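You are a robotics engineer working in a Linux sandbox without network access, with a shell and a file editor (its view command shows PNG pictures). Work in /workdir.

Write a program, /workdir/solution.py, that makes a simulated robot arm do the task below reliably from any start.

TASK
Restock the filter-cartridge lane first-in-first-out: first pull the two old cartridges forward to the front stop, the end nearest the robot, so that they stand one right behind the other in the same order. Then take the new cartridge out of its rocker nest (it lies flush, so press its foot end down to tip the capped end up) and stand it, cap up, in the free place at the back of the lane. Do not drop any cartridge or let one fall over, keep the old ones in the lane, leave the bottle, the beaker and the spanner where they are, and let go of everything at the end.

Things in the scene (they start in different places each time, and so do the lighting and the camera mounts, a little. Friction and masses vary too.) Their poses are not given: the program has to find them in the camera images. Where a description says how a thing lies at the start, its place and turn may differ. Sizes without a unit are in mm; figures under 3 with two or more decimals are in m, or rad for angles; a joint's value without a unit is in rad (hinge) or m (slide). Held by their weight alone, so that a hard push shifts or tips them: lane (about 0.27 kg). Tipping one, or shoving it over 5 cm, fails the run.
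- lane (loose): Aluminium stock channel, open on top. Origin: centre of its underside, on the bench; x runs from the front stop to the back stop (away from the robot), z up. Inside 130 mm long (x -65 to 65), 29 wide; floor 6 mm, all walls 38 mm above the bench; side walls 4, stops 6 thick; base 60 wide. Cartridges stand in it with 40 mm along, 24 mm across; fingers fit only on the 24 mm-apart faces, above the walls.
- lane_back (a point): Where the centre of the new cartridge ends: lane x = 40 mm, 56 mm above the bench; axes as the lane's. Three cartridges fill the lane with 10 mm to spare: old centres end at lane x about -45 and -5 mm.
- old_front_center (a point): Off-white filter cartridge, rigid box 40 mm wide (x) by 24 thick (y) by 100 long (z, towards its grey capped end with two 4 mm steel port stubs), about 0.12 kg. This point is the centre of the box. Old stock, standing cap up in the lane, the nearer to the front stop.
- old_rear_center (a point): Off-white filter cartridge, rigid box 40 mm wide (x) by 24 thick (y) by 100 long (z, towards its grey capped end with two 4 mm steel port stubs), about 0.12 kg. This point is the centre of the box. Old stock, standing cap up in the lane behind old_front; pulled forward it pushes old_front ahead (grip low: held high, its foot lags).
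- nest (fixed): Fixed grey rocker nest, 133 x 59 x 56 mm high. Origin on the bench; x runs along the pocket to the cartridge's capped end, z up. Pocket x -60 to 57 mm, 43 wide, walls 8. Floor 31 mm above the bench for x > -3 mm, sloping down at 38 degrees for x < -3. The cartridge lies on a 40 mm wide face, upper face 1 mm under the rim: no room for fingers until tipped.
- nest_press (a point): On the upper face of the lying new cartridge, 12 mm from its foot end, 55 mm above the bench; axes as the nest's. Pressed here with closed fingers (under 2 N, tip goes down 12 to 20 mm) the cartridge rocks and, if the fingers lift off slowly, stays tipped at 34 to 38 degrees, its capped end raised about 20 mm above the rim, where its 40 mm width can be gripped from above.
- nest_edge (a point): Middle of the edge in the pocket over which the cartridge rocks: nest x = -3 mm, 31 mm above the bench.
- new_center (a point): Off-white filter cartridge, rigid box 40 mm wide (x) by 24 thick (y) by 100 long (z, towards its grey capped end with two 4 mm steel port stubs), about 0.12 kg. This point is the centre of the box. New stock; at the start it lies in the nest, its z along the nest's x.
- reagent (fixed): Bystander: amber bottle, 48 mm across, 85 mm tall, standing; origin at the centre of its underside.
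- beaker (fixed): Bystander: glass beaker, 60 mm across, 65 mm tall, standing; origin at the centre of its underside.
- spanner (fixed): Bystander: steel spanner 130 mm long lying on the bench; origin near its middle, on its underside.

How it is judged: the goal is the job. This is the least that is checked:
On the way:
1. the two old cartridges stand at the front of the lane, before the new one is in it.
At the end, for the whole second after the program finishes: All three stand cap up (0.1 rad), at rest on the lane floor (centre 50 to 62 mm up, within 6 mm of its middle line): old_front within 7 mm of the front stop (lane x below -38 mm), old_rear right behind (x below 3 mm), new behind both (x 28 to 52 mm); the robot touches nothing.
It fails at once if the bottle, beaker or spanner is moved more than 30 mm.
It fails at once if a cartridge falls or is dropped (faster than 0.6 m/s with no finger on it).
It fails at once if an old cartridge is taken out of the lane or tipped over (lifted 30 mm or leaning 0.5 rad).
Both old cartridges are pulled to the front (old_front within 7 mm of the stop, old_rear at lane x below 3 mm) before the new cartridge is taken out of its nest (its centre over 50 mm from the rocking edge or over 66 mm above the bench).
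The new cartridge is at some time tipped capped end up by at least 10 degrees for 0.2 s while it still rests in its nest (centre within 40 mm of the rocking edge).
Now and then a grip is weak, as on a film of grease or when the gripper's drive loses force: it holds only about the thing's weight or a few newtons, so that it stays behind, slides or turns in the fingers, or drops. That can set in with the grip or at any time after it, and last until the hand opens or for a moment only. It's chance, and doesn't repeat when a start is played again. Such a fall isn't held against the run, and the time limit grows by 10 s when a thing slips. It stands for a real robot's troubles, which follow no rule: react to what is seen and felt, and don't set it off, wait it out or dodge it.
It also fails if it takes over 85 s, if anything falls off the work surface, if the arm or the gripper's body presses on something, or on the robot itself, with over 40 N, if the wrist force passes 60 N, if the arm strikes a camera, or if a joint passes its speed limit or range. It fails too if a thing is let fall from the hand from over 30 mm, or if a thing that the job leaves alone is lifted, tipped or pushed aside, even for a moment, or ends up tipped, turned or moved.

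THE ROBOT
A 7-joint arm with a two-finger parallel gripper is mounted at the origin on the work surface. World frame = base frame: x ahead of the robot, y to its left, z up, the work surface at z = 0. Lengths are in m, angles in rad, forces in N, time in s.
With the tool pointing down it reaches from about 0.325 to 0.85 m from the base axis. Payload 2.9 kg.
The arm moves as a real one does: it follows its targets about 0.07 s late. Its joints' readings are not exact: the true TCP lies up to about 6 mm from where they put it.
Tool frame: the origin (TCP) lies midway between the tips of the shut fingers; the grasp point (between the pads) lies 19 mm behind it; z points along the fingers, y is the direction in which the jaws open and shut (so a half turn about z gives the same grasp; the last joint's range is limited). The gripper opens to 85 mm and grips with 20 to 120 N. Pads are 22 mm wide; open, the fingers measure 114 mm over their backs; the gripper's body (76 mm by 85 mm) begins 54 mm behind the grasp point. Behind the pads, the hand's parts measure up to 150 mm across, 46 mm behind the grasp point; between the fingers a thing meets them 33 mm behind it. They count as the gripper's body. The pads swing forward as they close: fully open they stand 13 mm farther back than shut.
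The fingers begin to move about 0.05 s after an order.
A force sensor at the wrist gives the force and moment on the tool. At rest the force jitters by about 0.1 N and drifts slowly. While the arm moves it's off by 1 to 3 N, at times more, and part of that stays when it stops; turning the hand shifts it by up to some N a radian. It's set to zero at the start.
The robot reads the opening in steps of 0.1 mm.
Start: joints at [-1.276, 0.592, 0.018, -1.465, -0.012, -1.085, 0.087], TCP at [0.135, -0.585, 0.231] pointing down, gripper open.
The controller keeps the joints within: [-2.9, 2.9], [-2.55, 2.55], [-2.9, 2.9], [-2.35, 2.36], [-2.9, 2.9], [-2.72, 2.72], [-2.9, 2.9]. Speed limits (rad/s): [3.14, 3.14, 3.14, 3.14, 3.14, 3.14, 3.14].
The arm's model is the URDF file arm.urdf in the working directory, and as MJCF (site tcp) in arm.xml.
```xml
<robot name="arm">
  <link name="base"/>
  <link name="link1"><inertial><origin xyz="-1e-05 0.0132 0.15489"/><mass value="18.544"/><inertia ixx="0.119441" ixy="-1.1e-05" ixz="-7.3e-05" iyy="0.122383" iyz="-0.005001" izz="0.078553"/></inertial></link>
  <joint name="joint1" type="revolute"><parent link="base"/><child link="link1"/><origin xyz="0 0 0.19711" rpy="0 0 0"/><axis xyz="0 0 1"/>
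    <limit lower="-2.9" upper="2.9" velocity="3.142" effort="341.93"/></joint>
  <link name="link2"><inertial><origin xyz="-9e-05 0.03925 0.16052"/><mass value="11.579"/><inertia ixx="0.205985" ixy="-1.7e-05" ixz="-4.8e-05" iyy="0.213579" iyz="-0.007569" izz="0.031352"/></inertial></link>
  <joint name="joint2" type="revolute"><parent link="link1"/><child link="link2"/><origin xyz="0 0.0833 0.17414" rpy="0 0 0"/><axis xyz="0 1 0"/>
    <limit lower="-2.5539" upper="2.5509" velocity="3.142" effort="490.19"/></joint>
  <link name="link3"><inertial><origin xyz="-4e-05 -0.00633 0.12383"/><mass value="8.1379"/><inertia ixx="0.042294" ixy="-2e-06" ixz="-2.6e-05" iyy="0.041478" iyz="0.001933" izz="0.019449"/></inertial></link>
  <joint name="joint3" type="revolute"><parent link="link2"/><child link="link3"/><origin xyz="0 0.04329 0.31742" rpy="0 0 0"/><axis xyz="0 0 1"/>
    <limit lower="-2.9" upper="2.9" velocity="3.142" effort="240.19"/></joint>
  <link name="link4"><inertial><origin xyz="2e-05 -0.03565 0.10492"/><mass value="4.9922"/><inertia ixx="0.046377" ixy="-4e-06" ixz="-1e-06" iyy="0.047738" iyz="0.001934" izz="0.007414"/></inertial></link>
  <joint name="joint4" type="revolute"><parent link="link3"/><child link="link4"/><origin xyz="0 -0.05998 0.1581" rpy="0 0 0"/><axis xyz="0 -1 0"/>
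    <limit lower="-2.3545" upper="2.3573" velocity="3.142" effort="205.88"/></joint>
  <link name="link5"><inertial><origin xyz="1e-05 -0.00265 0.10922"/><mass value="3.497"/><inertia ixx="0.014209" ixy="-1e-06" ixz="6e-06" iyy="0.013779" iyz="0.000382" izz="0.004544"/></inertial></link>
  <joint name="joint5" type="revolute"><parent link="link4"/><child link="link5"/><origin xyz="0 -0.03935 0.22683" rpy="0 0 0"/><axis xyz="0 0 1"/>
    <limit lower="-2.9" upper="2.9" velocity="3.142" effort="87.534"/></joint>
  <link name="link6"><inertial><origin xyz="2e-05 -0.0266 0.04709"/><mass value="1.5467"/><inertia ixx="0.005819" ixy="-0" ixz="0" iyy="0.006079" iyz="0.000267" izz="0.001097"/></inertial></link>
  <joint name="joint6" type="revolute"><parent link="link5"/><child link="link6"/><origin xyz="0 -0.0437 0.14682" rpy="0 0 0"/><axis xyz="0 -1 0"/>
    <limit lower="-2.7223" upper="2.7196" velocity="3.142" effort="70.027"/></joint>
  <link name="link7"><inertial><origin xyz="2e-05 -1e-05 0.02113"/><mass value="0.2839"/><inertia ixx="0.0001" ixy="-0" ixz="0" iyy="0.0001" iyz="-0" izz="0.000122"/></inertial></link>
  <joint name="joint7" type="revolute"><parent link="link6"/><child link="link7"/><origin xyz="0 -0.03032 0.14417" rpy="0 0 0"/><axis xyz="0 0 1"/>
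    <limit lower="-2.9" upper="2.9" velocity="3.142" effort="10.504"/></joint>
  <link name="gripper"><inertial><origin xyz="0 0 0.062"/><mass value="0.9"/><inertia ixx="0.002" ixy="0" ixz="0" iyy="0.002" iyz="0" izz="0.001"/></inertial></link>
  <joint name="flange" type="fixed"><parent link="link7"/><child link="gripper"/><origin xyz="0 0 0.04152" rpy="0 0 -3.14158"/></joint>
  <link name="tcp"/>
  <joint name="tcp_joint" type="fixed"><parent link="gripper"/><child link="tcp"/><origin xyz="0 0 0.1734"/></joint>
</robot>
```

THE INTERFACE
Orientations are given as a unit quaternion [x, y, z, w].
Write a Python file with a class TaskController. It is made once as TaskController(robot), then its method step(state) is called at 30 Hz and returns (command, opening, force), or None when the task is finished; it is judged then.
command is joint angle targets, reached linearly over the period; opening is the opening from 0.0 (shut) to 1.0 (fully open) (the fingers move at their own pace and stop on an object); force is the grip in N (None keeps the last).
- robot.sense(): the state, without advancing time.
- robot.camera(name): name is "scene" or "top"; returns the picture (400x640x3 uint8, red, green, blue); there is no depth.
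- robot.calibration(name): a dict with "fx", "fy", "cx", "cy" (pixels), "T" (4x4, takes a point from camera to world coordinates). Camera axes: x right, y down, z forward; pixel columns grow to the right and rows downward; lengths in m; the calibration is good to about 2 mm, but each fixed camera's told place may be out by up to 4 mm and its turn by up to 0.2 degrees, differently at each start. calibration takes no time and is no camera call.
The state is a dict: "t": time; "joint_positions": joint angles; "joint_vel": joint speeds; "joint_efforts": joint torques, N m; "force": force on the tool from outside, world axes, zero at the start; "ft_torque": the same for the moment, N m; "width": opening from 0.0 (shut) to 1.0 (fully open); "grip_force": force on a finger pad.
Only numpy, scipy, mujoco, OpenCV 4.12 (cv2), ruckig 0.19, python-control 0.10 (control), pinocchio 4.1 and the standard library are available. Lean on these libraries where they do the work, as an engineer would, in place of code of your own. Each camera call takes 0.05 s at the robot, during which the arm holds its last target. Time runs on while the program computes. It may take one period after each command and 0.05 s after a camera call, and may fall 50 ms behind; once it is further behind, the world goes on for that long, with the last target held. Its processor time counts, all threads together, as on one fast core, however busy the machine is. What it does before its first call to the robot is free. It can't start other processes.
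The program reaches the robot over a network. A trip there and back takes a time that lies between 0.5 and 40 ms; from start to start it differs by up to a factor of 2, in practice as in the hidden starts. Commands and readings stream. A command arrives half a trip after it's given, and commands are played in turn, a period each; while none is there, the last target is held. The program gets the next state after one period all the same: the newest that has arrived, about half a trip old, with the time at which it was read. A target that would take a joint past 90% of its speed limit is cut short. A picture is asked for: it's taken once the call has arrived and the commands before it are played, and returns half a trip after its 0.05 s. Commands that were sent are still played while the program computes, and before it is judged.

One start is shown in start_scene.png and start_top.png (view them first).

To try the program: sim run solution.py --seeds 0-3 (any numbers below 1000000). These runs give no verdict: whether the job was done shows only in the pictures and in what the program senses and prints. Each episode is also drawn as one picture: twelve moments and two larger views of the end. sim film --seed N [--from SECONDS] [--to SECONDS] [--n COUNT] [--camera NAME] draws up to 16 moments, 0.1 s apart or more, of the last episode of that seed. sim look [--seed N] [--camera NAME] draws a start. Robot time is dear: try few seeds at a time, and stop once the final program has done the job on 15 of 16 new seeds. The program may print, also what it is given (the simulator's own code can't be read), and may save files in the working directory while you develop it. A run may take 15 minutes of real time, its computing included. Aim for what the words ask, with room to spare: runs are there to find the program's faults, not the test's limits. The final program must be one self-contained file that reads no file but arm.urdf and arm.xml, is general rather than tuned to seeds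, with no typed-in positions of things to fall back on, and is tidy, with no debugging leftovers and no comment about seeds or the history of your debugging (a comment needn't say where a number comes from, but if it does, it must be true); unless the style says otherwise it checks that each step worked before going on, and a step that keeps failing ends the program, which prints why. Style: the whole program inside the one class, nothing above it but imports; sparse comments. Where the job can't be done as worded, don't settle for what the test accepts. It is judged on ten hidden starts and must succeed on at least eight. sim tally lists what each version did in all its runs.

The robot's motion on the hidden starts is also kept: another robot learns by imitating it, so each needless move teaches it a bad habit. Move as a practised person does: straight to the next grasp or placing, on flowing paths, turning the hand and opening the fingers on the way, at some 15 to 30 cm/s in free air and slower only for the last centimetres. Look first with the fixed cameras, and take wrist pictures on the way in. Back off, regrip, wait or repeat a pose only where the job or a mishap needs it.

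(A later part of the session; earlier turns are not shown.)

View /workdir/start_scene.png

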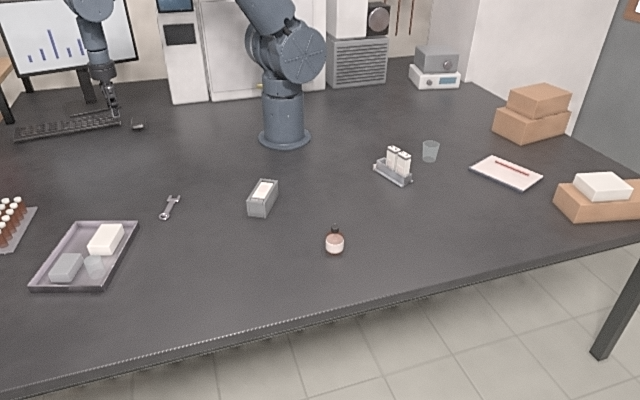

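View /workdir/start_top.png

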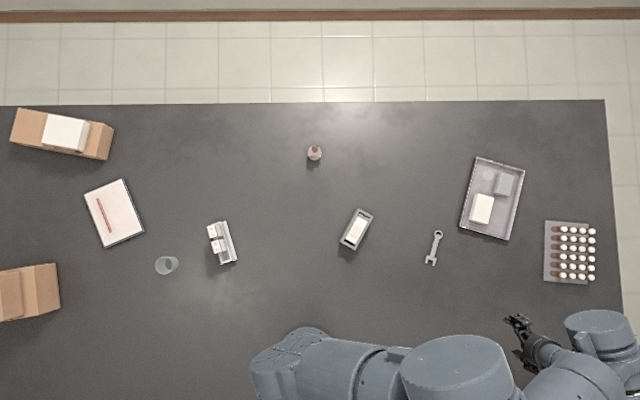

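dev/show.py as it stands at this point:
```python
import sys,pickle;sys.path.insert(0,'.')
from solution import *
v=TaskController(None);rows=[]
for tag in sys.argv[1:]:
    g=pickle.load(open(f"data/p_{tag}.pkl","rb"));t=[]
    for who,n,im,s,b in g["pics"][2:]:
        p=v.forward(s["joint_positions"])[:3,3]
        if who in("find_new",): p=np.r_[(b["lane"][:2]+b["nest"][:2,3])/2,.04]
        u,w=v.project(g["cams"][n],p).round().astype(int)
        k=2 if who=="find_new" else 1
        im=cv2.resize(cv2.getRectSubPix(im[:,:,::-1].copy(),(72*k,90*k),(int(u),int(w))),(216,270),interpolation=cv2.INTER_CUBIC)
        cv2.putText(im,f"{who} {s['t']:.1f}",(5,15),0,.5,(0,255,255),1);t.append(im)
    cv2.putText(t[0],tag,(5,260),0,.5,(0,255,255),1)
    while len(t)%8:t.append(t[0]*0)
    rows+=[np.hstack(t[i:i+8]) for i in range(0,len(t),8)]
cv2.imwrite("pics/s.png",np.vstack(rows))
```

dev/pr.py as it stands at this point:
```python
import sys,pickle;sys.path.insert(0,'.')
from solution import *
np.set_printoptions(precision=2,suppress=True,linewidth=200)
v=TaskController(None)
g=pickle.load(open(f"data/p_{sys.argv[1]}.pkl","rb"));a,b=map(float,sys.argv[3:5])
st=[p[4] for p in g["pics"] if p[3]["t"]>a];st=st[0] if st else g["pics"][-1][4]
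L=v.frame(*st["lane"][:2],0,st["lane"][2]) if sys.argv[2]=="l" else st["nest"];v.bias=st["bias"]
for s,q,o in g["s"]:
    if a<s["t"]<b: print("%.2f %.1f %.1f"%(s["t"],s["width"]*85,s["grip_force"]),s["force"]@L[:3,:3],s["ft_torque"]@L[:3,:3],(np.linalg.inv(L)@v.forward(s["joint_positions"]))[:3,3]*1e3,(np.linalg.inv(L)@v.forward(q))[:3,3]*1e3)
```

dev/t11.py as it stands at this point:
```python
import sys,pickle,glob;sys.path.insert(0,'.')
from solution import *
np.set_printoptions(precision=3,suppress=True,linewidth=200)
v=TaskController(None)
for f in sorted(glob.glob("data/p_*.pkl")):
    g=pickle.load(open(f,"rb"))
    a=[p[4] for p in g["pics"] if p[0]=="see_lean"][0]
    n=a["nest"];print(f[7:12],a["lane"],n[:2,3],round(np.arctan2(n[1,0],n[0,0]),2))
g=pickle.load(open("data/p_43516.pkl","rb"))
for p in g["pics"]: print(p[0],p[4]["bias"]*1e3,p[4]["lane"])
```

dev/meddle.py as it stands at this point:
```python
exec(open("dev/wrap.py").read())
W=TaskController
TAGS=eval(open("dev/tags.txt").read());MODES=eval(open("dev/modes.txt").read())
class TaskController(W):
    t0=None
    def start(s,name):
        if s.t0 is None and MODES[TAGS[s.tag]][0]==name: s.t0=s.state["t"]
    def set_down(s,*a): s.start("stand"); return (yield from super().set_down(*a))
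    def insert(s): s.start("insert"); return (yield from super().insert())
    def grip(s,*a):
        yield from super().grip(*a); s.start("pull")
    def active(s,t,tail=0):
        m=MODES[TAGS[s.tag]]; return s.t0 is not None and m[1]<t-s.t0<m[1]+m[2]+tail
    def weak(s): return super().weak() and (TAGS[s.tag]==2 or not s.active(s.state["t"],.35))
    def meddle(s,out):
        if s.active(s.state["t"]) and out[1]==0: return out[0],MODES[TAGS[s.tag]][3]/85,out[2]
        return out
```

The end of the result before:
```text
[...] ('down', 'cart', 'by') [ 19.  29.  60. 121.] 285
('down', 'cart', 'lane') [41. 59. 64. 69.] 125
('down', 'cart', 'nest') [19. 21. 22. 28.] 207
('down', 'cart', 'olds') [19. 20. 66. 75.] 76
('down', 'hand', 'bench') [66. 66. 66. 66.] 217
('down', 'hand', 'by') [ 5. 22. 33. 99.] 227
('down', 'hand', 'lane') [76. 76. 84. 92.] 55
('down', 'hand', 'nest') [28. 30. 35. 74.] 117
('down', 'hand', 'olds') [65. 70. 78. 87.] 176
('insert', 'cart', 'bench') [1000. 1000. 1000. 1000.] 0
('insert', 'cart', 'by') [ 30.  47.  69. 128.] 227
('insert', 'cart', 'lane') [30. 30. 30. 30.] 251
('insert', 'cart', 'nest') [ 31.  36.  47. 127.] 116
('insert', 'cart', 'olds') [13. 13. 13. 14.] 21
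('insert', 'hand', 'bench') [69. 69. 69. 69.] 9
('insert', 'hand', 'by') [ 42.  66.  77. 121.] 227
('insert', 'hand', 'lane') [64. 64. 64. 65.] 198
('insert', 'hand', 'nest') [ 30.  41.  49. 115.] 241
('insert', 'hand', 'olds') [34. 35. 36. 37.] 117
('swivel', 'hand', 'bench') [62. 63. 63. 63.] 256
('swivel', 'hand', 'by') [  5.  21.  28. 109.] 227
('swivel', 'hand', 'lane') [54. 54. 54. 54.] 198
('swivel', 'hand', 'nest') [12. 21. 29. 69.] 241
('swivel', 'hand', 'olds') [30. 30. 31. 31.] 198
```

```bash
cd /workdir && python - <<'E'
t=eval(open('dev/tags.txt').read());t["45303"]=100;t["43516"]=102;open('dev/tags.txt','w').write(repr(t))
E
echo '{2:("pull",.6,.2,23.85),100:("pull",.7,2.5,30),102:("none",0,0,0)}' > dev/modes.txt
sed -i 's/TAGS\[s.tag\]==2/TAGS[s.tag] in (2,100)/' dev/meddle.py; sim run dev/meddle.py --seeds 2,100,102; python dev/show.py 43672 45303 43516; python dev/pr.py 43672 l 4.4 7.6 | cut -c1-110
```

View /workdir/pics/s.png

```text
seed 2: ran (24.47 s, 0.47 s of it while the program computed)
  peaks (forces smoothed over 0.04 s; joint_speed as a share of its limit): {'wrist_N': 14.0, 'joint_speed': 0.6}
  printed:
    tag 43672
    bias 4.0 [ 1.64  -1.734  0.   ]
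    Weak grip at 5.6 s; gripping again.
    bias 10.6 [ 2.04  -1.561  0.   ]
    olds 10.6 [-5.615  0.918  0.   ] [ 0.564 -0.093 -0.247]
    Done: the lane is restocked.
seed 100: ran (32.89 s, 0.68 s of it while the program computed)
  peaks (forces smoothed over 0.04 s; joint_speed as a share of its limit): {'wrist_N': 19.64, 'joint_speed': 0.6}
  printed:
    tag 45303
    bias 4.0 [-2.354 -3.643  0.   ]
    Weak grip at 5.4 s; gripping again.
    Weak grip at 6.3 s; gripping again.
    Weak grip at 7.1 s; gripping again.
    olds 7.9 [14.42   0.062  0.   ] [ 0.58  -0.153 -0.277]
    Mishap at 7.9 s: the old cartridges are not seen at the front stop.
    olds 10.2 [16.407 -0.653  0.   ] [ 0.58  -0.153 -0.277]
    bias 12.8 [-3.417 -3.68   0.   ]
    bias 18.4 [-5.874 -0.575  0.   ]
    olds 18.4 [-3.404 -0.475  0.   ] [ 0.577 -0.153 -0.277]
    Done: the lane is restocked.
seed 102: ran (26.3 s, 0.61 s of it while the program computed)
  peaks (forces smoothed over 0.04 s; joint_speed as a share of its limit): {'wrist_N': 31.64, 'joint_speed': 0.6}
  printed:
    tag 43516
    bias 3.7 [ 1.322 -1.133  0.   ]
    Weak grip at 4.7 s; gripping again.
    bias 9.6 [ 1.921 -1.098  0.   ]
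    olds 9.6 [-4.554  0.033  0.   ] [ 0.447 -0.14  -0.123]
    limit 0.1 [ 0.493  0.991 -0.024 -1.805 -0.803 -1.155  2.804] [ 0.493  0.991 -0.024 -1.805 -0.803 -1.155  2.804]
    Weak grip at 18.4 s; gripping again.
    The cartridge met the lane's rim; trying again.
    Done: the lane is restocked.
seed 2 drawn, picture: /workdir/pics/film_57_2.png
seed 100 drawn, picture: /workdir/pics/film_57_100.png
seed 102 drawn, picture: /workdir/pics/film_57_102.png
3 run
4.43 23.4 49.1 [-0.2   0.41 -0.98] [ 0.01  0.01 -0.  ] [41.72 -0.38 64.94] [41.86 -0.64 65.27]
4.47 23.4 49.0 [ 0.39  0.14 -0.42] [-0.03 -0.01 -0.  ] [41.9  -0.4  65.15] [41.86 -0.64 65.83]
4.50 23.4 49.0 [ 0.22  0.63 -0.46] [-0.   -0.02  0.01] [41.78 -0.33 65.08] [41.86 -0.64 66.68]
4.53 23.4 49.0 [-0.21  0.44 -0.24] [ 0.06 -0.01  0.  ] [41.57 -0.42 64.91] [41.86 -0.64 67.54]
4.57 23.4 49.0 [ 0.4   0.35 -0.8 ] [-0.01 -0.01  0.01] [41.7  -0.58 64.97] [41.86 -0.64 68.13]
4.60 23.4 49.0 [ 0.17 -0.09 -0.97] [-0.04  0.01  0.  ] [41.7  -0.8  65.18] [41.86 -0.64 68.38]
4.63 23.4 49.0 [ 0.25  0.01 -1.06] [-0.03 -0.02  0.  ] [41.52 -0.9  65.65] [41.86 -0.64 68.44]
4.67 23.4 49.0 [ 0.29  0.19 -0.82] [0.   0.   0.01] [41.16 -0.92 66.52] [41.86 -0.64 68.44]
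4.70 23.4 49.0 [-0.11 -0.18 -0.4 ] [0.01 0.02 0.  ] [40.9  -0.94 67.51] [41.57 -0.64 68.44]
4.73 23.4 49.0 [ 0.52  0.02 -0.18] [-0.   -0.    0.01] [40.97 -0.94 68.32] [40.93 -0.63 68.44]
4.77 23.4 49.0 [ 0.58  0.32 -0.8 ] [ 0.01 -0.05  0.01] [41.1  -0.82 68.75] [39.77 -0.6  68.44]
4.80 23.4 49.0 [ 0.29  0.02 -1.03] [-0.01 -0.01 -0.01] [41.03 -0.78 68.88] [38.2  -0.58 68.44]
4.83 23.4 49.0 [ 0.3   0.14 -1.21] [-0.    0.    0.01] [40.97 -0.68 68.97] [36.43 -0.55 68.44]
4.87 23.4 49.0 [ 1.31  0.26 -0.97] [ 0.01 -0.1   0.  ] [40.84 -0.58 69.13] [34.59 -0.51 68.44]
4.90 23.4 49.0 [ 0.92 -0.03 -0.93] [ 0.01 -0.07  0.  ] [40.07 -0.6  69.13] [32.76 -0.48 68.44]
4.93 23.4 49.0 [ 0.38 -0.1  -1.09] [-0.   -0.05  0.  ] [38.84 -0.61 68.91] [30.93 -0.45 68.44]
4.97 23.4 49.0 [ 0.6  -0.29 -1.23] [ 0.01 -0.09 -0.  ] [37.18 -0.76 68.61] [29.09 -0.42 68.44]
5.00 23.4 49.0 [-0.11 -0.24 -2.39] [-0.01 -0.02  0.  ] [34.86 -0.99 68.44] [27.26 -0.39 68.44]
5.03 23.4 49.0 [-0.62 -0.12 -1.91] [-0.01  0.02 -0.  ] [32.49 -1.07 68.47] [25.43 -0.35 68.44]
5.07 23.4 49.0 [-0.16 -0.19 -1.44] [-0.01  0.   -0.  ] [30.37 -1.04 68.63] [23.59 -0.32 68.44]
5.10 23.4 49.0 [ 0.33 -0.46 -1.6 ] [-0.02 -0.04  0.  ] [28.44 -0.94 68.81] [21.76 -0.29 68.44]
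5.13 23.4 49.0 [ 0.36 -0.75 -1.3 ] [-0.07 -0.12  0.02] [26.83 -0.78 69.01] [19.93 -0.26 68.44]
5.17 23.4 49.0 [ 0.77 -0.32 -1.54] [ 0.02 -0.16 -0.  ] [25.25 -0.65 69.19] [18.1  -0.23 68.44]
5.20 23.4 49.0 [ 0.78 -0.05 -1.69] [ 0.   -0.18 -0.  ] [23.54 -0.48 69.26] [16.26 -0.19 68.44]
5.23 23.4 49.0 [ 0.79  0.04 -0.75] [-0.01 -0.22 -0.  ] [21.72 -0.32 69.25] [14.43 -0.16 68.44]
5.27 23.4 49.0 [ 1.43 -0.07 -0.69] [ 0.   -0.25  0.01] [20.03 -0.2  69.29] [12.6  -0.13 68.44]
5.30 23.5 34.8 [ 1.16  0.19 -1.57] [-0.01 -0.24  0.  ] [18.21 -0.15 69.26] [18.21 -0.13 68.44]
5.33 23.8 5.5 [ 1.1  -0.16 -0.78] [-0.06 -0.27  0.02] [16.18 -0.12 69.12] [18.21 -0.13 68.44]
5.37 23.3 50.2 [-0.72  0.51 -1.91] [ 0.02 -0.1  -0.  ] [14.13 -0.14 69.09] [18.21 -0.13 68.44]
5.40 23.3 50.3 [-3.7   0.14 -0.73] [-0.04  0.3   0.  ] [14.16 -0.15 69.09] [18.21 -0.13 68.44]
5.43 23.3 50.3 [ 1.16  1.9  -0.35] [ 0.15 -0.16  0.01] [17.06 -0.1  68.84] [18.21 -0.13 68.44]
5.47 25.7 0.0 [ 1.49 -0.52 -0.12] [-0.03 -0.13  0.  ] [18.4  -1.26 68.25] [18.21 -0.13 68.44]
5.50 30.4 0.0 [-0.91 -1.66 -0.5 ] [-0.12  0.04 -0.  ] [18.16 -2.17 67.82] [18.21 -0.13 68.44]
5.53 35.3 0.0 [-0.18 -0.8   0.2 ] [-0.06 -0.02  0.  ] [18.33 -1.73 67.92] [18.21 -0.13 68.44]
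5.57 40.2 0.0 [-0.11  0.87  0.52] [ 0.05 -0.04 -0.01] [18.44 -0.65 68.16] [18.21 -0.13 68.44]
5.60 45.2 0.0 [-0.37  1.15  0.46] [ 0.09  0.01 -0.01] [18.39 -0.22 68.29] [18.21 -0.13 68.44]
5.63 50.2 0.0 [0.12 0.5  0.44] [ 0.04 -0.04 -0.01] [18.49 -0.73 68.22] [18.21 -0.13 68.44]
5.67 50.5 0.0 [ 0.23 -0.82 -0.32] [-0.05 -0.02 -0.01] [18.26 -1.63 68.02] [18.21 -0.13 68.44]
5.70 46.1 0.0 [-0.28 -1.09 -0.05] [-0.08  0.03  0.  ] [18.07 -1.9  67.97] [18.21 -0.13 68.44]
5.73 41.3 0.0 [ 0.31 -0.45  0.22] [-0.02  0.   -0.  ] [18.26 -1.29 68.05] [18.21 -0.13 68.44]
5.77 36.4 0.0 [0.44 0.16 0.48] [ 0.05 -0.03  0.01] [18.46 -0.57 68.18] [18.21 -0.13 68.44]
5.80 31.7 0.0 [-0.01  0.39  0.28] [ 0.05  0.   -0.  ] [18.38 -0.32 68.15] [18.21 -0.13 68.44]
5.83 29.0 0.0 [ 0.09 -0.09  0.36] [-0.   -0.01  0.  ] [18.37 -0.52 68.02] [18.21 -0.13 68.44]
5.87 26.7 0.0 [ 0.07 -0.66  0.13] [-0.03 -0.02  0.  ] [18.31 -0.71 67.91] [18.21 -0.13 68.44]
5.90 24.3 0.6 [-0.03 -0.04  0.65] [ 0.13 -0.06 -0.01] [18.27 -0.65 67.92] [18.21 -0.13 68.44]
5.93 23.4 48.9 [-0.52 -0.69 -0.59] [-0.04  0.04  0.  ] [18.43 -0.36 68.1 ] [18.21 -0.13 68.72]
5.97 23.4 48.9 [-0.18  0.47 -0.53] [ 0.05 -0.    0.  ] [18.5  -0.13 68.14] [18.21 -0.13 69.27]
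6.00 23.4 49.5 [0.29 0.8  3.6 ] [ 0.37  0.   -0.  ] [18.46 -0.25 68.03] [18.21 -0.13 70.08]
6.03 23.4 49.2 [0.27 0.72 1.1 ] [ 0.24 -0.11 -0.02] [18.49 -0.41 68.04] [18.21 -0.13 70.87]
6.07 23.4 48.9 [-0.08 -0.17 -1.2 ] [-0.02 -0.   -0.  ] [18.38 -0.44 68.12] [18.21 -0.13 71.37]
6.10 23.4 48.9 [-0.83  0.16 -2.26] [0.   0.06 0.01] [18.32 -0.39 68.62] [18.21 -0.13 71.57]
6.13 23.4 48.9 [-0.29 -0.15 -1.57] [ 0.01  0.02 -0.01] [18.79 -0.39 69.95] [18.21 -0.13 71.6 ]
6.17 23.4 48.9 [ 0.73  0.05 -0.09] [-0.   -0.08 -0.  ] [19.4  -0.45 71.55] [17.92 -0.13 71.6 ]
6.20 23.4 49.0 [ 0.71  0.14 -0.07] [-0.01 -0.05  0.  ] [19.38 -0.58 72.48] [17.28 -0.12 71.6 ]
6.23 23.4 49.0 [-0.16 -0.17 -0.77] [-0.01  0.03  0.01] [18.97 -0.65 72.55] [16.12 -0.11 71.6 ]
6.27 23.4 49.0 [ 0.2  -0.26 -1.2 ] [0.01 0.02 0.  ] [18.82 -0.65 72.34] [14.55 -0.09 71.6 ]
6.30 23.4 49.0 [ 2.24  0.08 -1.04] [ 0.02 -0.17  0.  ] [18.6  -0.68 72.22] [12.77 -0.07 71.6 ]
6.33 23.4 49.0 [ 1.35  0.22 -0.93] [ 0.02 -0.1   0.01] [16.92 -0.95 71.87] [10.94 -0.06 71.6 ]
6.37 23.4 48.9 [-0.45 -0.72 -1.18] [-0.12  0.02 -0.  ] [14.48 -1.11 71.21] [ 9.12 -0.04 71.6 ]
6.40 23.4 48.9 [-0.4  -1.05 -1.78] [-0.08  0.01  0.  ] [12.55 -0.19 70.6 ] [ 7.42 -0.02 71.6 ]
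6.43 23.4 49.0 [ 1.12  0.3  -1.81] [-0.04 -0.22  0.01] [11.14  1.29 70.38] [ 5.97 -0.01 71.58]
6.47 23.4 49.2 [ 1.15  0.22 -1.69] [-0.19 -0.34  0.02] [ 9.84  2.1  70.65] [ 4.85 -0.   71.54]
6.50 23.4 49.2 [ 1.15 -0.6  -1.41] [-0.07 -0.26  0.  ] [ 8.33  2.1  71.07] [ 3.99 -0.   71.47]
6.53 23.4 49.2 [ 1.34  0.08 -1.4 ] [ 0.06 -0.16 -0.  ] [ 6.56  1.77 71.4 ] [ 3.24  0.   71.38]
6.57 23.4 49.2 [ 0.17  0.02 -1.68] [ 0.02 -0.08 -0.  ] [ 4.9   1.27 71.71] [ 2.51  0.   71.29]
6.60 23.4 49.2 [-0.27 -0.48 -1.5 ] [ 0.02 -0.08  0.  ] [ 3.84  0.91 72.09] [ 1.78  0.   71.2 ]
6.63 23.4 49.2 [ 0.06 -0.16 -1.21] [ 0.02 -0.12 -0.02] [ 3.31  0.6  72.41] [ 1.06  0.   71.11]
6.67 23.4 49.3 [ 0.41 -0.11 -0.91] [ 0.04 -0.17 -0.02] [ 2.93  0.43 72.5 ] [ 0.33  0.   71.02]
6.70 23.4 49.4 [ 1.43  0.09 -0.42] [ 0.01 -0.27 -0.  ] [ 2.66  0.37 72.44] [-0.4   0.   70.93]
6.73 23.4 49.4 [ 1.94  0.16 -0.43] [ 0.01 -0.34  0.  ] [ 2.28  0.39 72.28] [-1.13  0.   70.84]
6.77 23.4 49.4 [ 2.05  0.32 -0.38] [ 0.01 -0.31  0.01] [ 1.63  0.37 72.  ] [-1.85  0.   70.75]
6.80 23.4 49.4 [ 2.02  0.33 -0.42] [ 0.01 -0.3   0.01] [ 0.79  0.32 71.66] [-2.58  0.   70.66]
6.83 23.4 49.4 [ 1.67  0.09 -0.14] [ 0.01 -0.3   0.  ] [-0.15  0.26 71.31] [-3.31  0.   70.57]
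6.87 23.4 49.4 [1.46 0.16 0.01] [ 0.01 -0.27 -0.01] [-1.12  0.18 70.99] [-4.04  0.   70.48]
6.90 23.4 49.4 [ 1.35 -0.2  -0.18] [-0.04 -0.29  0.01] [-2.02  0.18 70.77] [-4.76  0.   70.38]
6.93 23.4 49.4 [ 1.33  0.01 -0.04] [-0.01 -0.28  0.01] [-2.92  0.26 70.58] [-5.49  0.   70.29]
6.97 23.4 49.4 [ 1.2  -0.05 -0.3 ] [-0.01 -0.26  0.01] [-3.73  0.31 70.44] [-6.22  0.   70.2 ]
7.00 23.4 49.4 [ 1.47  0.03 -0.17] [ 0.01 -0.28 -0.  ] [-4.46  0.31 70.35] [-6.95  0.   70.11]
7.03 23.4 49.4 [ 1.22  0.11 -0.12] [ 0.  -0.3  0. ] [-5.12  0.29 70.3 ] [-7.67  0.   70.02]
7.07 23.4 49.4 [ 1.26 -0.06 -0.18] [ 0.   -0.29 -0.01] [-5.77  0.27 70.27] [-8.4   0.   69.93]
7.10 23.4 49.4 [ 1.21 -0.07 -0.1 ] [ 0.01 -0.3  -0.  ] [-6.46  0.23 70.24] [-9.13  0.   69.84]
7.13 23.4 49.5 [ 3.21 -0.18 -0.12] [-0.   -0.72  0.02] [-6.65  0.26 70.29] [-9.81  0.   69.75]
7.17 23.4 49.4 [3.45 0.21 0.43] [ 0.03 -0.75  0.01] [-7.06  0.31 70.32] [-7.06  0.   69.75]
7.20 23.4 49.5 [ 3.52 -0.03  0.65] [ 0.02 -0.79  0.02] [-7.54  0.32 70.34] [-7.06  0.   69.75]
7.23 23.4 49.3 [ 2.21  0.12 -1.06] [ 0.07 -0.63  0.01] [-8.27  0.31 70.34] [-7.06  0.   69.75]
7.27 23.4 49.3 [ 0.57 -0.17 -0.01] [ 0.02 -0.16 -0.01] [-8.63  0.25 70.11] [-7.06  0.   69.75]
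7.30 23.4 49.3 [ 0.11 -0.08 -0.68] [ 0.   -0.02  0.  ] [-8.18  0.29 69.54] [-7.06  0.   69.75]
7.33 25.7 0.0 [ 0.45  0.21 -0.58] [ 0.01 -0.08 -0.01] [-7.74  0.31 68.97] [-7.06  0.   69.75]
7.37 30.4 0.0 [-0.27  0.13 -0.35] [-0.02 -0.01 -0.  ] [-8.02  0.14 68.92] [-7.06  0.   69.75]
7.40 35.3 0.0 [-0.63 -0.05  0.16] [-0.02  0.03 -0.01] [-8.18  0.07 69.36] [-7.06  0.   69.75]
7.43 40.2 0.0 [ 0.14 -0.09  0.9 ] [-0.01 -0.01  0.  ] [-7.86  0.19 69.77] [-7.06  0.   70.04]
7.47 45.3 0.0 [0.32 0.25 0.41] [ 0.03 -0.03  0.  ] [-7.72  0.27 69.72] [-7.06  0.   70.73]
7.50 50.2 0.0 [-0.15  0.12 -0.17] [-0.   -0.01  0.01] [-8.    0.19 69.41] [-7.06 -0.   72.1 ]
7.53 53.6 0.0 [-0.24 -0.19 -0.16] [-0.01  0.01 -0.01] [-8.06  0.06 69.34] [-7.05 -0.   74.32]
7.57 54.0 0.0 [ 0.05  0.01 -0.47] [-0.01 -0.03  0.  ] [-7.81  0.08 69.67] [-7.04 -0.   77.43]
```

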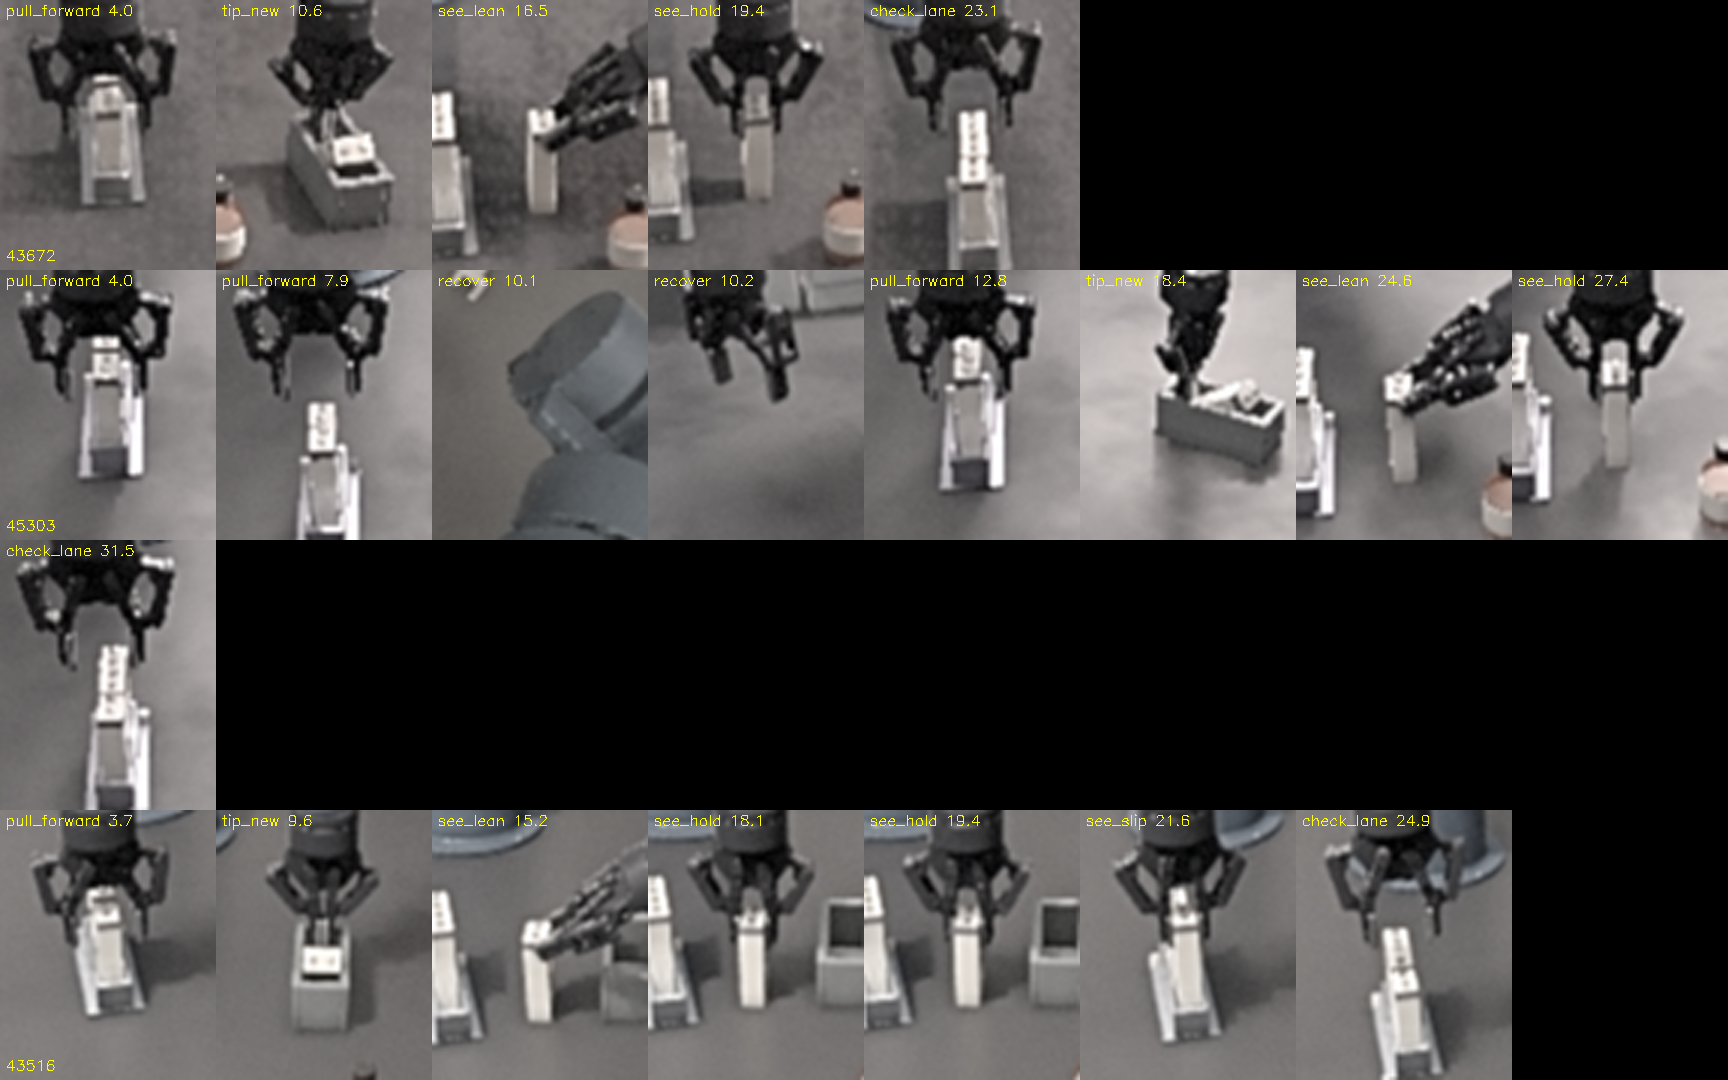

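```bash
cd /workdir && python dev/pr.py 43516 l 4.1 6.6 | cut -c1-110; echo; python dev/pr.py 43516 l 17.6 19.8 | cut -c1-110; echo;  python dev/pr.py 43516 l 21.2 21.8 | cut -c1-110; python dev/t11.py | tail -9
```

```text
4.12 23.4 48.9 [ 1.58 -0.39 -0.65] [-0.   -0.18 -0.  ] [37.14 -0.48 65.54] [36.53 -0.37 65.84]
4.15 23.4 48.9 [-0.17 -0.24  0.  ] [-0.01  0.03  0.  ] [37.01 -0.46 65.5 ] [36.53 -0.37 66.73]
4.18 23.4 49.5 [0.47 0.16 3.27] [ 0.1  -0.07  0.01] [36.99 -0.48 65.48] [36.53 -0.37 67.69]
4.22 23.4 49.5 [0.47 0.23 4.05] [ 0.09 -0.11  0.01] [36.97 -0.46 65.48] [36.53 -0.37 68.42]
4.25 23.4 49.2 [ 0.67 -0.16  0.68] [-0.07 -0.12  0.  ] [36.97 -0.46 65.5 ] [36.53 -0.37 68.79]
4.28 23.4 50.2 [ 0.36  0.41 -1.32] [ 0.01 -0.03  0.01] [36.35 -0.4  65.66] [36.53 -0.37 68.91]
4.32 23.4 50.1 [-0.41  0.14 -1.3 ] [-0.02  0.03  0.  ] [35.47 -0.48 66.3 ] [36.53 -0.37 68.93]
4.35 23.7 15.6 [-0.02  0.09 -0.84] [0.   0.02 0.  ] [34.99 -0.43 67.3 ] [34.99 -0.37 68.93]
4.38 23.8 10.2 [ 0.47  0.06 -0.35] [ 0.01  0.01 -0.  ] [34.99 -0.36 68.21] [34.99 -0.37 68.93]
4.42 23.8 9.1 [ 0.55 -0.26 -0.27] [ 0.01 -0.   -0.01] [35.37 -0.31 68.8 ] [34.99 -0.37 68.93]
4.45 23.3 53.6 [ 0.55 -0.36 -1.23] [ 0.02 -0.04  0.  ] [35.73 -0.27 69.19] [34.99 -0.37 68.93]
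4.48 23.3 53.6 [ 0.88 -0.27 -1.  ] [ 0.01 -0.05 -0.  ] [35.7  -0.34 69.52] [34.99 -0.37 68.93]
4.52 24.7 0.0 [ 0.19 -0.27  0.24] [-0.01  0.01 -0.  ] [35.27 -0.39 69.75] [34.99 -0.37 68.93]
4.55 29.2 0.0 [-0.01 -0.19  0.51] [-0.01  0.   -0.  ] [35.05 -0.36 69.81] [34.99 -0.37 68.93]
4.58 34.0 0.0 [0.22 0.02 0.21] [ 0.   -0.01  0.  ] [35.05 -0.31 69.75] [34.99 -0.37 68.93]
4.62 38.9 0.0 [-0.15  0.09  0.09] [ 0.    0.02 -0.  ] [35.1  -0.28 69.63] [34.99 -0.37 68.93]
4.65 44.0 0.0 [-0.02 -0.14 -0.15] [-0.01  0.01 -0.01] [35.5  -0.32 69.61] [34.99 -0.37 68.93]
4.68 48.9 0.0 [0.59 0.02 0.09] [-0.   -0.03 -0.  ] [36.02 -0.35 69.73] [34.99 -0.37 68.93]
4.72 53.2 0.0 [ 0.75 -0.2   0.25] [ 0.   -0.04  0.  ] [36.16 -0.31 69.77] [34.99 -0.37 68.93]
4.75 52.5 0.0 [ 0.26 -0.03 -0.01] [0.01 0.   0.  ] [36.   -0.27 69.7 ] [34.99 -0.37 68.93]
4.78 48.1 0.0 [ 0.14 -0.   -0.33] [-0.    0.01 -0.  ] [35.95 -0.26 69.65] [34.99 -0.37 68.93]
4.82 43.3 0.0 [ 0.51  0.   -0.15] [-0.   -0.01  0.  ] [36.01 -0.33 69.67] [34.99 -0.37 68.93]
4.85 38.3 0.0 [ 0.33 -0.13  0.26] [-0.01 -0.01 -0.01] [36.02 -0.34 69.71] [34.99 -0.37 68.93]
4.88 33.4 0.0 [0.21 0.04 0.04] [ 0.01 -0.01 -0.01] [36.02 -0.3  69.72] [34.99 -0.37 68.93]
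4.92 29.6 0.0 [ 0.42 -0.01  0.09] [ 0.01 -0.01  0.  ] [36.03 -0.25 69.7 ] [34.99 -0.37 68.93]
4.95 27.2 0.0 [ 0.28 -0.18 -0.04] [-0.01 -0.   -0.01] [36.   -0.28 69.66] [34.99 -0.37 68.93]
4.98 24.8 0.0 [ 0.31 -0.19 -0.01] [-0.    0.01  0.  ] [35.98 -0.33 69.69] [34.99 -0.37 68.93]
5.02 23.3 48.7 [-0.76 -0.51  2.35] [ 0.12  0.24 -0.  ] [36.07 -0.43 69.82] [34.99 -0.37 69.2 ]
5.05 23.3 49.2 [ 0.93  0.13 -0.66] [ 0.01 -0.09  0.  ] [36.04 -0.32 69.84] [34.99 -0.37 69.77]
5.08 23.3 49.5 [ 0.53 -0.24  2.13] [-0.14 -0.18  0.01] [35.98 -0.26 69.82] [34.99 -0.37 70.69]
5.12 23.3 49.9 [1.26 0.33 3.9 ] [ 0.1  -0.28 -0.01] [35.97 -0.3  69.81] [34.99 -0.37 71.75]
5.15 23.3 50.1 [1.42 0.57 5.38] [ 0.18 -0.25 -0.01] [35.98 -0.34 69.8 ] [34.99 -0.37 72.61]
5.18 23.3 50.1 [ 1.62 -0.04  4.77] [ 0.01 -0.26 -0.01] [35.98 -0.3  69.8 ] [34.99 -0.37 73.1 ]
5.22 23.3 49.3 [ 2.26 -0.54 -0.94] [-0.04 -0.19 -0.  ] [35.85 -0.24 69.84] [34.99 -0.37 73.29]
5.25 23.3 49.3 [ 0.73 -0.02 -2.05] [-0.   -0.03  0.  ] [34.69 -0.04 69.98] [34.99 -0.37 73.32]
5.28 23.3 49.3 [-0.85  0.49 -1.63] [0.02 0.08 0.  ] [33.5   0.07 70.59] [34.71 -0.36 73.32]
5.32 23.3 49.3 [-0.15  0.29 -1.08] [0.01 0.04 0.01] [33.25 -0.   71.52] [34.06 -0.35 73.32]
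5.35 23.3 49.3 [ 0.17  0.06 -0.47] [-0.01 -0.01  0.01] [33.52 -0.05 72.26] [32.91 -0.34 73.32]
5.38 23.3 49.3 [ 0.21  0.2  -0.81] [ 0.01 -0.02  0.01] [33.73 -0.02 72.64] [31.33 -0.32 73.32]
5.42 23.3 49.3 [ 0.25  0.37 -0.84] [-0.   -0.02  0.01] [33.75 -0.06 72.86] [29.55 -0.3  73.32]
5.45 23.3 49.3 [ 1.32  0.08 -0.73] [-0.02 -0.13  0.  ] [33.61 -0.07 73.06] [27.72 -0.28 73.32]
5.48 23.3 49.3 [ 0.55  0.08 -0.78] [-0.02 -0.05 -0.  ] [32.44  0.01 73.09] [25.89 -0.26 73.32]
5.52 23.3 49.3 [-0.06  0.17 -1.19] [-0.01  0.02 -0.01] [30.94  0.24 72.91] [24.06 -0.23 73.32]
5.55 23.3 49.3 [ 0.24  0.45 -1.11] [ 0.   -0.04 -0.01] [29.55  0.5  72.76] [22.22 -0.21 73.32]
5.58 23.3 49.3 [ 0.24 -0.27 -1.1 ] [-0.01 -0.06  0.  ] [27.91  0.72 72.75] [20.39 -0.19 73.32]
5.62 23.3 49.1 [-0.39 -0.78 -1.04] [-0.05 -0.09  0.01] [26.11  0.92 72.86] [18.56 -0.17 73.32]
5.65 23.3 49.1 [ 0.54 -0.37 -0.72] [-0.03 -0.15  0.01] [24.31  1.28 72.97] [16.72 -0.14 73.32]
5.68 23.3 49.1 [ 0.86  0.47 -0.83] [ 0.03 -0.15 -0.01] [22.38  1.54 73.07] [14.89 -0.12 73.32]
5.72 23.3 49.1 [ 0.58  0.64 -0.9 ] [ 0.04 -0.14 -0.01] [20.42  1.48 73.21] [13.06 -0.1  73.32]
5.75 23.3 49.1 [ 0.58  0.52 -0.89] [ 0.02 -0.14 -0.  ] [18.55  1.1  73.41] [11.22 -0.08 73.32]
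5.78 23.3 49.1 [ 0.75 -0.15 -1.22] [-0.02 -0.15  0.  ] [16.75  0.73 73.55] [ 9.4  -0.05 73.32]
5.82 23.3 49.1 [ 0.49  0.07 -1.37] [-0.01 -0.15  0.  ] [14.91  0.6  73.6 ] [ 7.65 -0.03 73.32]
5.85 23.3 49.1 [ 0.22  0.19 -0.98] [ 0.   -0.16 -0.  ] [13.08  0.61 73.61] [ 6.12 -0.02 73.3 ]
5.88 23.3 49.1 [ 0.79  0.07 -1.09] [ 0.   -0.17  0.  ] [11.31  0.63 73.61] [ 4.9  -0.01 73.25]
5.92 23.3 49.1 [ 1.16 -0.27 -0.45] [ 0.   -0.22 -0.  ] [ 9.53  0.61 73.6 ] [ 3.98 -0.   73.18]
5.95 23.3 49.1 [ 0.83 -0.09 -0.79] [ 0.01 -0.19 -0.01] [ 7.77  0.59 73.59] [ 3.21 -0.   73.1 ]
5.98 23.3 49.1 [ 0.7   0.1  -0.95] [ 0.04 -0.14 -0.  ] [ 6.15  0.51 73.6 ] [ 2.49 -0.   73.01]
6.02 23.3 49.1 [-0.06  0.19 -0.91] [ 0.04 -0.16 -0.01] [ 4.72  0.25 73.57] [ 1.76 -0.   72.92]
6.05 23.3 49.1 [ 0.4   0.11 -1.13] [ 0.03 -0.14 -0.01] [ 3.65 -0.03 73.55] [ 1.03 -0.   72.83]
6.08 23.3 49.1 [ 0.46  0.09 -0.9 ] [ 0.01 -0.17 -0.  ] [ 2.91 -0.21 73.48] [ 0.3  -0.   72.73]
6.12 23.3 49.2 [ 0.88 -0.1  -0.86] [ 0.01 -0.21 -0.  ] [ 2.41 -0.25 73.38] [-0.42 -0.   72.64]
6.15 23.3 49.2 [ 0.91  0.13 -0.81] [ 0.   -0.23 -0.  ] [ 1.94 -0.29 73.24] [-1.15 -0.   72.55]
6.18 23.3 49.2 [ 0.97  0.02 -0.67] [ 0.01 -0.24 -0.  ] [ 1.32 -0.32 73.03] [-1.88 -0.   72.46]
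6.22 23.3 49.2 [ 0.89  0.16 -0.61] [-0.   -0.23 -0.01] [ 0.57 -0.32 72.81] [-2.61 -0.   72.37]
6.25 23.3 49.2 [ 0.54  0.05 -0.55] [-0.01 -0.23 -0.01] [-0.24 -0.32 72.61] [-3.33 -0.   72.28]
6.28 23.3 49.2 [ 0.55  0.13 -0.86] [-0.   -0.22  0.  ] [-1.09 -0.33 72.45] [-4.06 -0.   72.19]
6.32 23.3 49.2 [ 0.6  -0.04 -0.82] [-0.01 -0.21  0.  ] [-1.94 -0.35 72.32] [-4.79 -0.   72.1 ]
6.35 23.3 49.2 [ 0.54 -0.18 -0.93] [ 0.01 -0.2   0.01] [-2.73 -0.37 72.21] [-5.52 -0.   72.01]
6.38 23.3 49.2 [ 2.55  0.03 -0.4 ] [ 0.06 -0.63  0.  ] [-3.18 -0.36 72.15] [-6.24 -0.   71.92]
6.42 23.3 49.2 [ 2.8   0.   -0.12] [ 0.02 -0.58  0.01] [-3.5  -0.34 72.19] [-3.5  -0.   71.92]
6.45 23.3 49.2 [ 2.61  0.05 -0.21] [ 0.03 -0.56  0.  ] [-4.   -0.31 72.2 ] [-3.5  -0.   71.92]
6.48 23.3 49.2 [ 3.07 -0.03 -0.26] [ 0.06 -0.67  0.01] [-4.69 -0.32 72.2 ] [-3.5  -0.   71.92]
6.52 23.3 49.2 [ 0.1  -0.15 -0.14] [ 0.02 -0.2  -0.01] [-5.31 -0.35 72.07] [-3.5  -0.   71.92]
6.55 23.3 49.2 [-0.93 -0.05 -0.78] [0.   0.08 0.  ] [-4.99 -0.38 71.71] [-3.5  -0.   71.92]
6.58 24.7 0.0 [ 0.11 -0.23 -0.3 ] [ 0.01 -0.01  0.  ] [-4.24 -0.35 71.25] [-3.5  -0.   71.92]

17.61 31.1 0.1 [0.47 0.28 0.04] [ 0.04 -0.03  0.01] [26.97 98.28 64.97] [ 27.12 100.05  64.  ]
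17.64 31.1 0.1 [0.37 0.02 0.37] [ 0.02 -0.03  0.  ] [27.08 98.14 64.72] [ 27.12 100.05  64.  ]
17.68 31.1 0.1 [0.17 0.06 0.53] [ 0.03 -0.02 -0.  ] [27.05 98.21 64.48] [ 27.12 100.05  64.  ]
17.71 31.1 0.1 [0.36 0.41 0.06] [ 0.06 -0.04  0.01] [27.   98.44 64.22] [ 27.12 100.05  64.  ]
17.74 31.1 0.1 [0.15 0.28 0.07] [ 0.04 -0.03  0.01] [26.92 98.52 64.03] [ 27.12 100.05  64.  ]
17.77 31.1 0.1 [0.11 0.09 0.11] [ 0.04 -0.02 -0.  ] [26.82 98.57 63.89] [ 27.12 100.05  64.  ]
17.81 31.1 0.1 [0.1  0.18 0.06] [ 0.02 -0.04  0.  ] [26.84 98.78 63.79] [ 27.12 100.05  64.  ]
17.84 31.1 0.1 [ 0.07  0.3  -0.08] [ 0.04 -0.04 -0.  ] [26.86 99.04 63.73] [ 27.12 100.05  64.  ]
17.88 31.1 0.1 [ 0.12  0.4  -0.2 ] [ 0.04 -0.03  0.  ] [26.86 99.14 63.73] [ 27.12 100.05  64.  ]
17.91 29.6 0.1 [0.13 0.31 0.2 ] [ 0.05 -0.03  0.01] [26.89 99.05 63.76] [ 27.12 100.05  64.  ]
17.94 27.4 0.1 [0.42 0.58 0.06] [ 0.09 -0.06 -0.  ] [26.89 98.97 63.76] [ 27.12 100.05  64.  ]
17.98 25.1 4.9 [-0.12  0.95 -0.09] [ 0.38 -0.15 -0.  ] [26.87 99.   63.74] [ 27.12 100.05  64.  ]
18.01 23.4 49.1 [-2.46 -0.38 15.82] [ 0.3   0.29 -0.01] [26.79 98.97 63.79] [ 27.12 100.05  64.27]
18.12 23.3 49.8 [0.1  0.19 4.66] [ 0.15 -0.15 -0.  ] [27.01 98.98 63.83] [ 27.12 100.05  64.79]
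18.15 23.3 49.3 [ 0.35 -0.47  1.49] [-0.11 -0.1  -0.01] [27.   98.99 63.85] [ 27.12 100.05  65.64]
18.18 23.3 49.5 [ 0.34 -0.36  1.84] [-0.02 -0.05  0.  ] [26.98 99.   63.82] [ 27.12 100.05  66.76]
18.22 23.3 49.3 [ 0.4  -0.42 -0.21] [-0.03 -0.08 -0.01] [26.98 99.   63.85] [ 27.12 100.05  68.13]
18.25 23.7 15.0 [-0.32  0.04 -1.53] [ 0.    0.02 -0.  ] [26.79 99.15 64.11] [ 27.12 100.05  65.11]
18.28 23.8 6.0 [-0.13  0.04 -0.69] [-0.02  0.01  0.01] [26.62 99.18 64.92] [ 27.12 100.05  65.11]
18.32 23.8 4.5 [-1.07  0.28  0.37] [ 0.11  0.04 -0.  ] [26.58 99.1  66.04] [ 27.12 100.05  64.9 ]
18.35 23.2 53.9 [ 0.74 -1.45  1.1 ] [-0.12 -0.13  0.  ] [26.99 99.22 66.5 ] [ 27.12 100.05  64.61]
18.38 23.3 60.7 [-2.86 -3.68 43.88] [-0.84  0.56 -0.08] [26.85 99.88 66.07] [ 27.12 100.05  66.67]
18.42 23.3 60.2 [-2.86 -4.52 42.09] [-1.13  0.52 -0.13] [26.86 99.94 66.07] [ 27.12 100.05  66.67]
18.45 23.3 58.6 [-2.21 -3.87 33.81] [-0.93  0.44 -0.11] [26.85 99.92 66.08] [ 27.12 100.05  66.67]
18.48 23.3 57.6 [-2.18 -5.24 24.69] [-1.34  0.6  -0.11] [26.92 99.99 66.12] [ 27.12 100.05  66.67]
18.52 23.2 54.0 [ 0.73 -0.04 -1.67] [ 0.02 -0.07  0.  ] [ 26.7  100.39  66.26] [ 27.12 100.05  66.67]
18.55 24.6 0.0 [-0.32 -0.15 -0.48] [0.01 0.01 0.  ] [ 26.61 101.02  66.89] [ 27.12 100.05  66.67]
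18.58 29.1 0.0 [0.53 0.47 1.25] [ 0.06 -0.04  0.  ] [ 27.1  101.4   67.75] [ 27.12 100.05  66.67]
18.62 34.0 0.0 [ 0.55 -0.01  1.34] [ 0.02 -0.07  0.  ] [ 27.16 101.14  67.86] [ 27.12 100.05  66.67]
18.65 38.9 0.0 [-0.22  0.06  0.26] [-0.04  0.01  0.  ] [ 26.42 100.75  67.23] [ 27.12 100.05  66.67]
18.68 43.9 0.0 [-0.93 -0.12 -0.53] [-0.03  0.05 -0.  ] [ 25.92 100.63  66.86] [ 27.12 100.05  66.39]
18.72 47.5 0.0 [-0.41  0.26  0.03] [-0.01  0.01 -0.01] [ 26.37 100.9   67.21] [ 27.12 100.05  65.87]
18.75 48.0 0.0 [0.63 0.69 0.66] [ 0.03 -0.06 -0.01] [ 27.   101.19  67.64] [ 27.12 100.05  65.15]
18.78 48.0 0.0 [0.56 0.48 0.83] [ 0.02 -0.04  0.  ] [ 26.87 101.14  67.55] [ 27.12 100.05  64.51]
18.82 48.0 0.0 [0.11 0.18 0.7 ] [-0.02  0.01  0.  ] [ 26.31 100.85  67.07] [ 27.12 100.05  64.14]
18.85 48.0 0.0 [-0.29  0.06  1.21] [-0.02  0.01  0.01] [ 25.86 100.77  66.13] [ 27.12 100.05  64.02]
18.88 48.0 0.0 [-0.12  0.07 -0.2 ] [-0.    0.01  0.  ] [ 25.74 100.96  64.73] [ 27.12 100.05  64.  ]
18.92 48.0 0.0 [-0.42  0.34 -0.89] [ 0.01  0.02 -0.01] [ 26.04 101.11  63.58] [ 27.12 100.05  64.  ]
18.95 48.0 0.0 [ 0.36 -0.24 -0.33] [ 0.01 -0.02  0.  ] [ 26.77 101.1   63.15] [ 27.12 100.05  64.  ]
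18.98 48.0 0.0 [ 0.46 -0.19  0.15] [-0.01 -0.05  0.  ] [ 27.28 101.06  63.16] [ 27.12 100.05  64.  ]
19.02 46.6 0.0 [0.06 0.13 0.17] [-0.   -0.01  0.  ] [ 27.29 101.13  63.24] [ 27.12 100.05  64.  ]
19.05 42.2 0.0 [-0.06  0.28  0.16] [0.   0.   0.01] [ 27.2  101.26  63.24] [ 27.12 100.05  64.  ]
19.08 37.3 0.0 [ 0.18  0.18 -0.01] [ 0.01 -0.02  0.  ] [ 27.3  101.25  63.21] [ 27.12 100.05  64.  ]
19.12 34.2 0.0 [0.24 0.07 0.08] [ 0.   -0.02 -0.  ] [ 27.25 101.13  63.17] [ 27.12 100.05  64.  ]
19.15 31.8 0.0 [-0.03 -0.23  0.07] [-0.02 -0.   -0.01] [ 27.16 101.05  63.18] [ 27.12 100.05  64.  ]
19.18 29.5 0.0 [ 0.02 -0.21  0.14] [ 0.   -0.01 -0.01] [ 27.23 101.16  63.22] [ 27.12 100.05  64.  ]
19.22 27.2 0.0 [0.38 0.05 0.05] [ 0.02 -0.02  0.01] [ 27.3  101.25  63.22] [ 27.12 100.05  64.  ]
19.25 24.8 0.0 [0.06 0.   0.01] [ 0.   -0.01 -0.01] [ 27.25 101.2   63.2 ] [ 27.12 100.05  64.  ]
19.28 23.4 48.5 [-1.7   0.39  4.98] [0.36 0.29 0.01] [ 27.25 101.07  63.3 ] [ 27.12 100.05  64.27]
19.40 23.3 49.6 [0.87 0.36 2.16] [ 0.19 -0.18 -0.  ] [ 27.5  101.21  63.29] [ 27.12 100.05  64.79]
19.43 23.3 49.4 [0.71 0.06 2.77] [ 0.05 -0.16 -0.01] [ 27.49 101.22  63.29] [ 27.12 100.05  65.64]
19.47 23.3 49.4 [0.85 0.2  1.3 ] [ 0.05 -0.17 -0.01] [ 27.48 101.22  63.29] [ 27.12 100.05  66.76]
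19.50 23.3 49.0 [ 0.12  0.32 -1.59] [ 0.01 -0.   -0.  ] [ 27.36 101.22  63.4 ] [ 27.12 100.05  68.13]
19.53 23.3 49.0 [-0.58  0.42 -2.22] [ 0.   0.1 -0. ] [ 27.42 101.1   64.11] [ 27.13 100.05  69.93]
19.57 23.3 49.0 [ 0.93  0.23 -1.33] [-0.01 -0.02  0.  ] [ 28.34 100.98  65.79] [ 27.13 100.04  72.41]
19.60 23.3 49.0 [1.95 0.66 0.  ] [ 0.02 -0.17 -0.  ] [ 28.78 100.96  67.52] [ 27.14 100.04  75.73]
19.63 23.3 49.0 [ 0.51  0.62 -0.74] [ 0.   -0.02  0.01] [ 27.73 100.68  68.67] [ 27.15 100.03  79.93]
19.67 23.3 49.0 [-0.57 -0.28 -1.76] [-0.02  0.07  0.  ] [ 26.42 100.4   69.84] [ 27.17 100.02  85.  ]
19.70 23.3 49.0 [-0.43  0.04 -2.08] [-0.01  0.02  0.  ] [ 25.76 100.37  71.83] [ 27.18 100.01  90.82]
19.73 23.3 49.0 [-0.17  0.42 -2.04] [ 0.  0. -0.] [ 25.43 100.43  74.8 ] [27.21 99.96 97.11]
19.77 23.3 49.0 [-0.59  0.63 -2.84] [ 0.01  0.02 -0.  ] [ 25.24 100.49  78.7 ] [ 27.31  99.76 103.44]

21.23 23.3 49.0 [ 0.01 -0.06 -0.75] [-0.   -0.01  0.  ] [ 37.72  -0.4  106.4 ] [ 37.93  -0.   103.57]
21.27 23.3 49.0 [ 0.   -0.11 -0.91] [-0.   -0.03  0.01] [ 37.95  -0.51 105.8 ] [ 37.93  -0.   102.74]
21.30 23.3 49.0 [ 0.14  0.07 -0.94] [-0.01 -0.03  0.01] [ 38.06  -0.6  105.12] [ 37.93  -0.   101.91]
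21.33 23.3 49.0 [-0.04 -0.37 -1.11] [-0.04 -0.   -0.  ] [ 38.05  -0.58 104.36] [ 37.93  -0.   101.07]
21.37 23.3 49.0 [ 0.05 -0.17 -1.13] [-0.01 -0.   -0.  ] [ 38.04  -0.28 103.55] [ 37.93  -0.   100.24]
21.40 23.3 49.0 [-0.    0.05 -1.25] [ 0.01 -0.01  0.01] [ 38.08   0.18 102.71] [37.93 -0.   99.36]
21.43 23.3 49.0 [-0.06  0.36 -1.15] [ 0.02 -0.01  0.  ] [ 38.14   0.52 101.87] [37.94 -0.   98.32]
21.47 23.3 49.8 [-0.41  0.35  4.91] [ 0.06  0.01 -0.01] [ 38.18   0.67 101.01] [ 37.94  -0.   101.61]
21.50 23.3 49.3 [ 1.08 -0.53 -0.44] [-0.18 -0.15  0.01] [ 38.53   0.52 100.38] [ 37.94  -0.   101.61]
21.53 23.3 49.3 [ 1.08 -0.8  -1.1 ] [-0.26 -0.14  0.01] [38.31  0.41 99.49] [ 37.94  -0.   101.88]
21.77 23.3 49.2 [-0.15 -0.26 -1.35] [-0.03  0.01  0.01] [ 38.91   0.38 104.05] [ 37.94  -0.   102.45]
survey [0. 0. 0.] None
survey [0. 0. 0.] None
pull_forward [0. 0. 0.] [ 0.448 -0.139 -0.123]
tip_new [ 1.322 -1.133  0.   ] [ 0.448 -0.139 -0.123]
see_lean [ 1.921 -1.098  0.   ] [ 0.447 -0.14  -0.123]
see_hold [ 1.921 -1.098  0.   ] [ 0.447 -0.14  -0.123]
see_hold [ 1.02  -3.091  0.   ] [ 0.447 -0.14  -0.123]
see_slip [ 0.772 -3.645  0.   ] [ 0.447 -0.14  -0.123]
check_lane [ 1.252 -1.354  0.   ] [ 0.447 -0.139 -0.123]
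```

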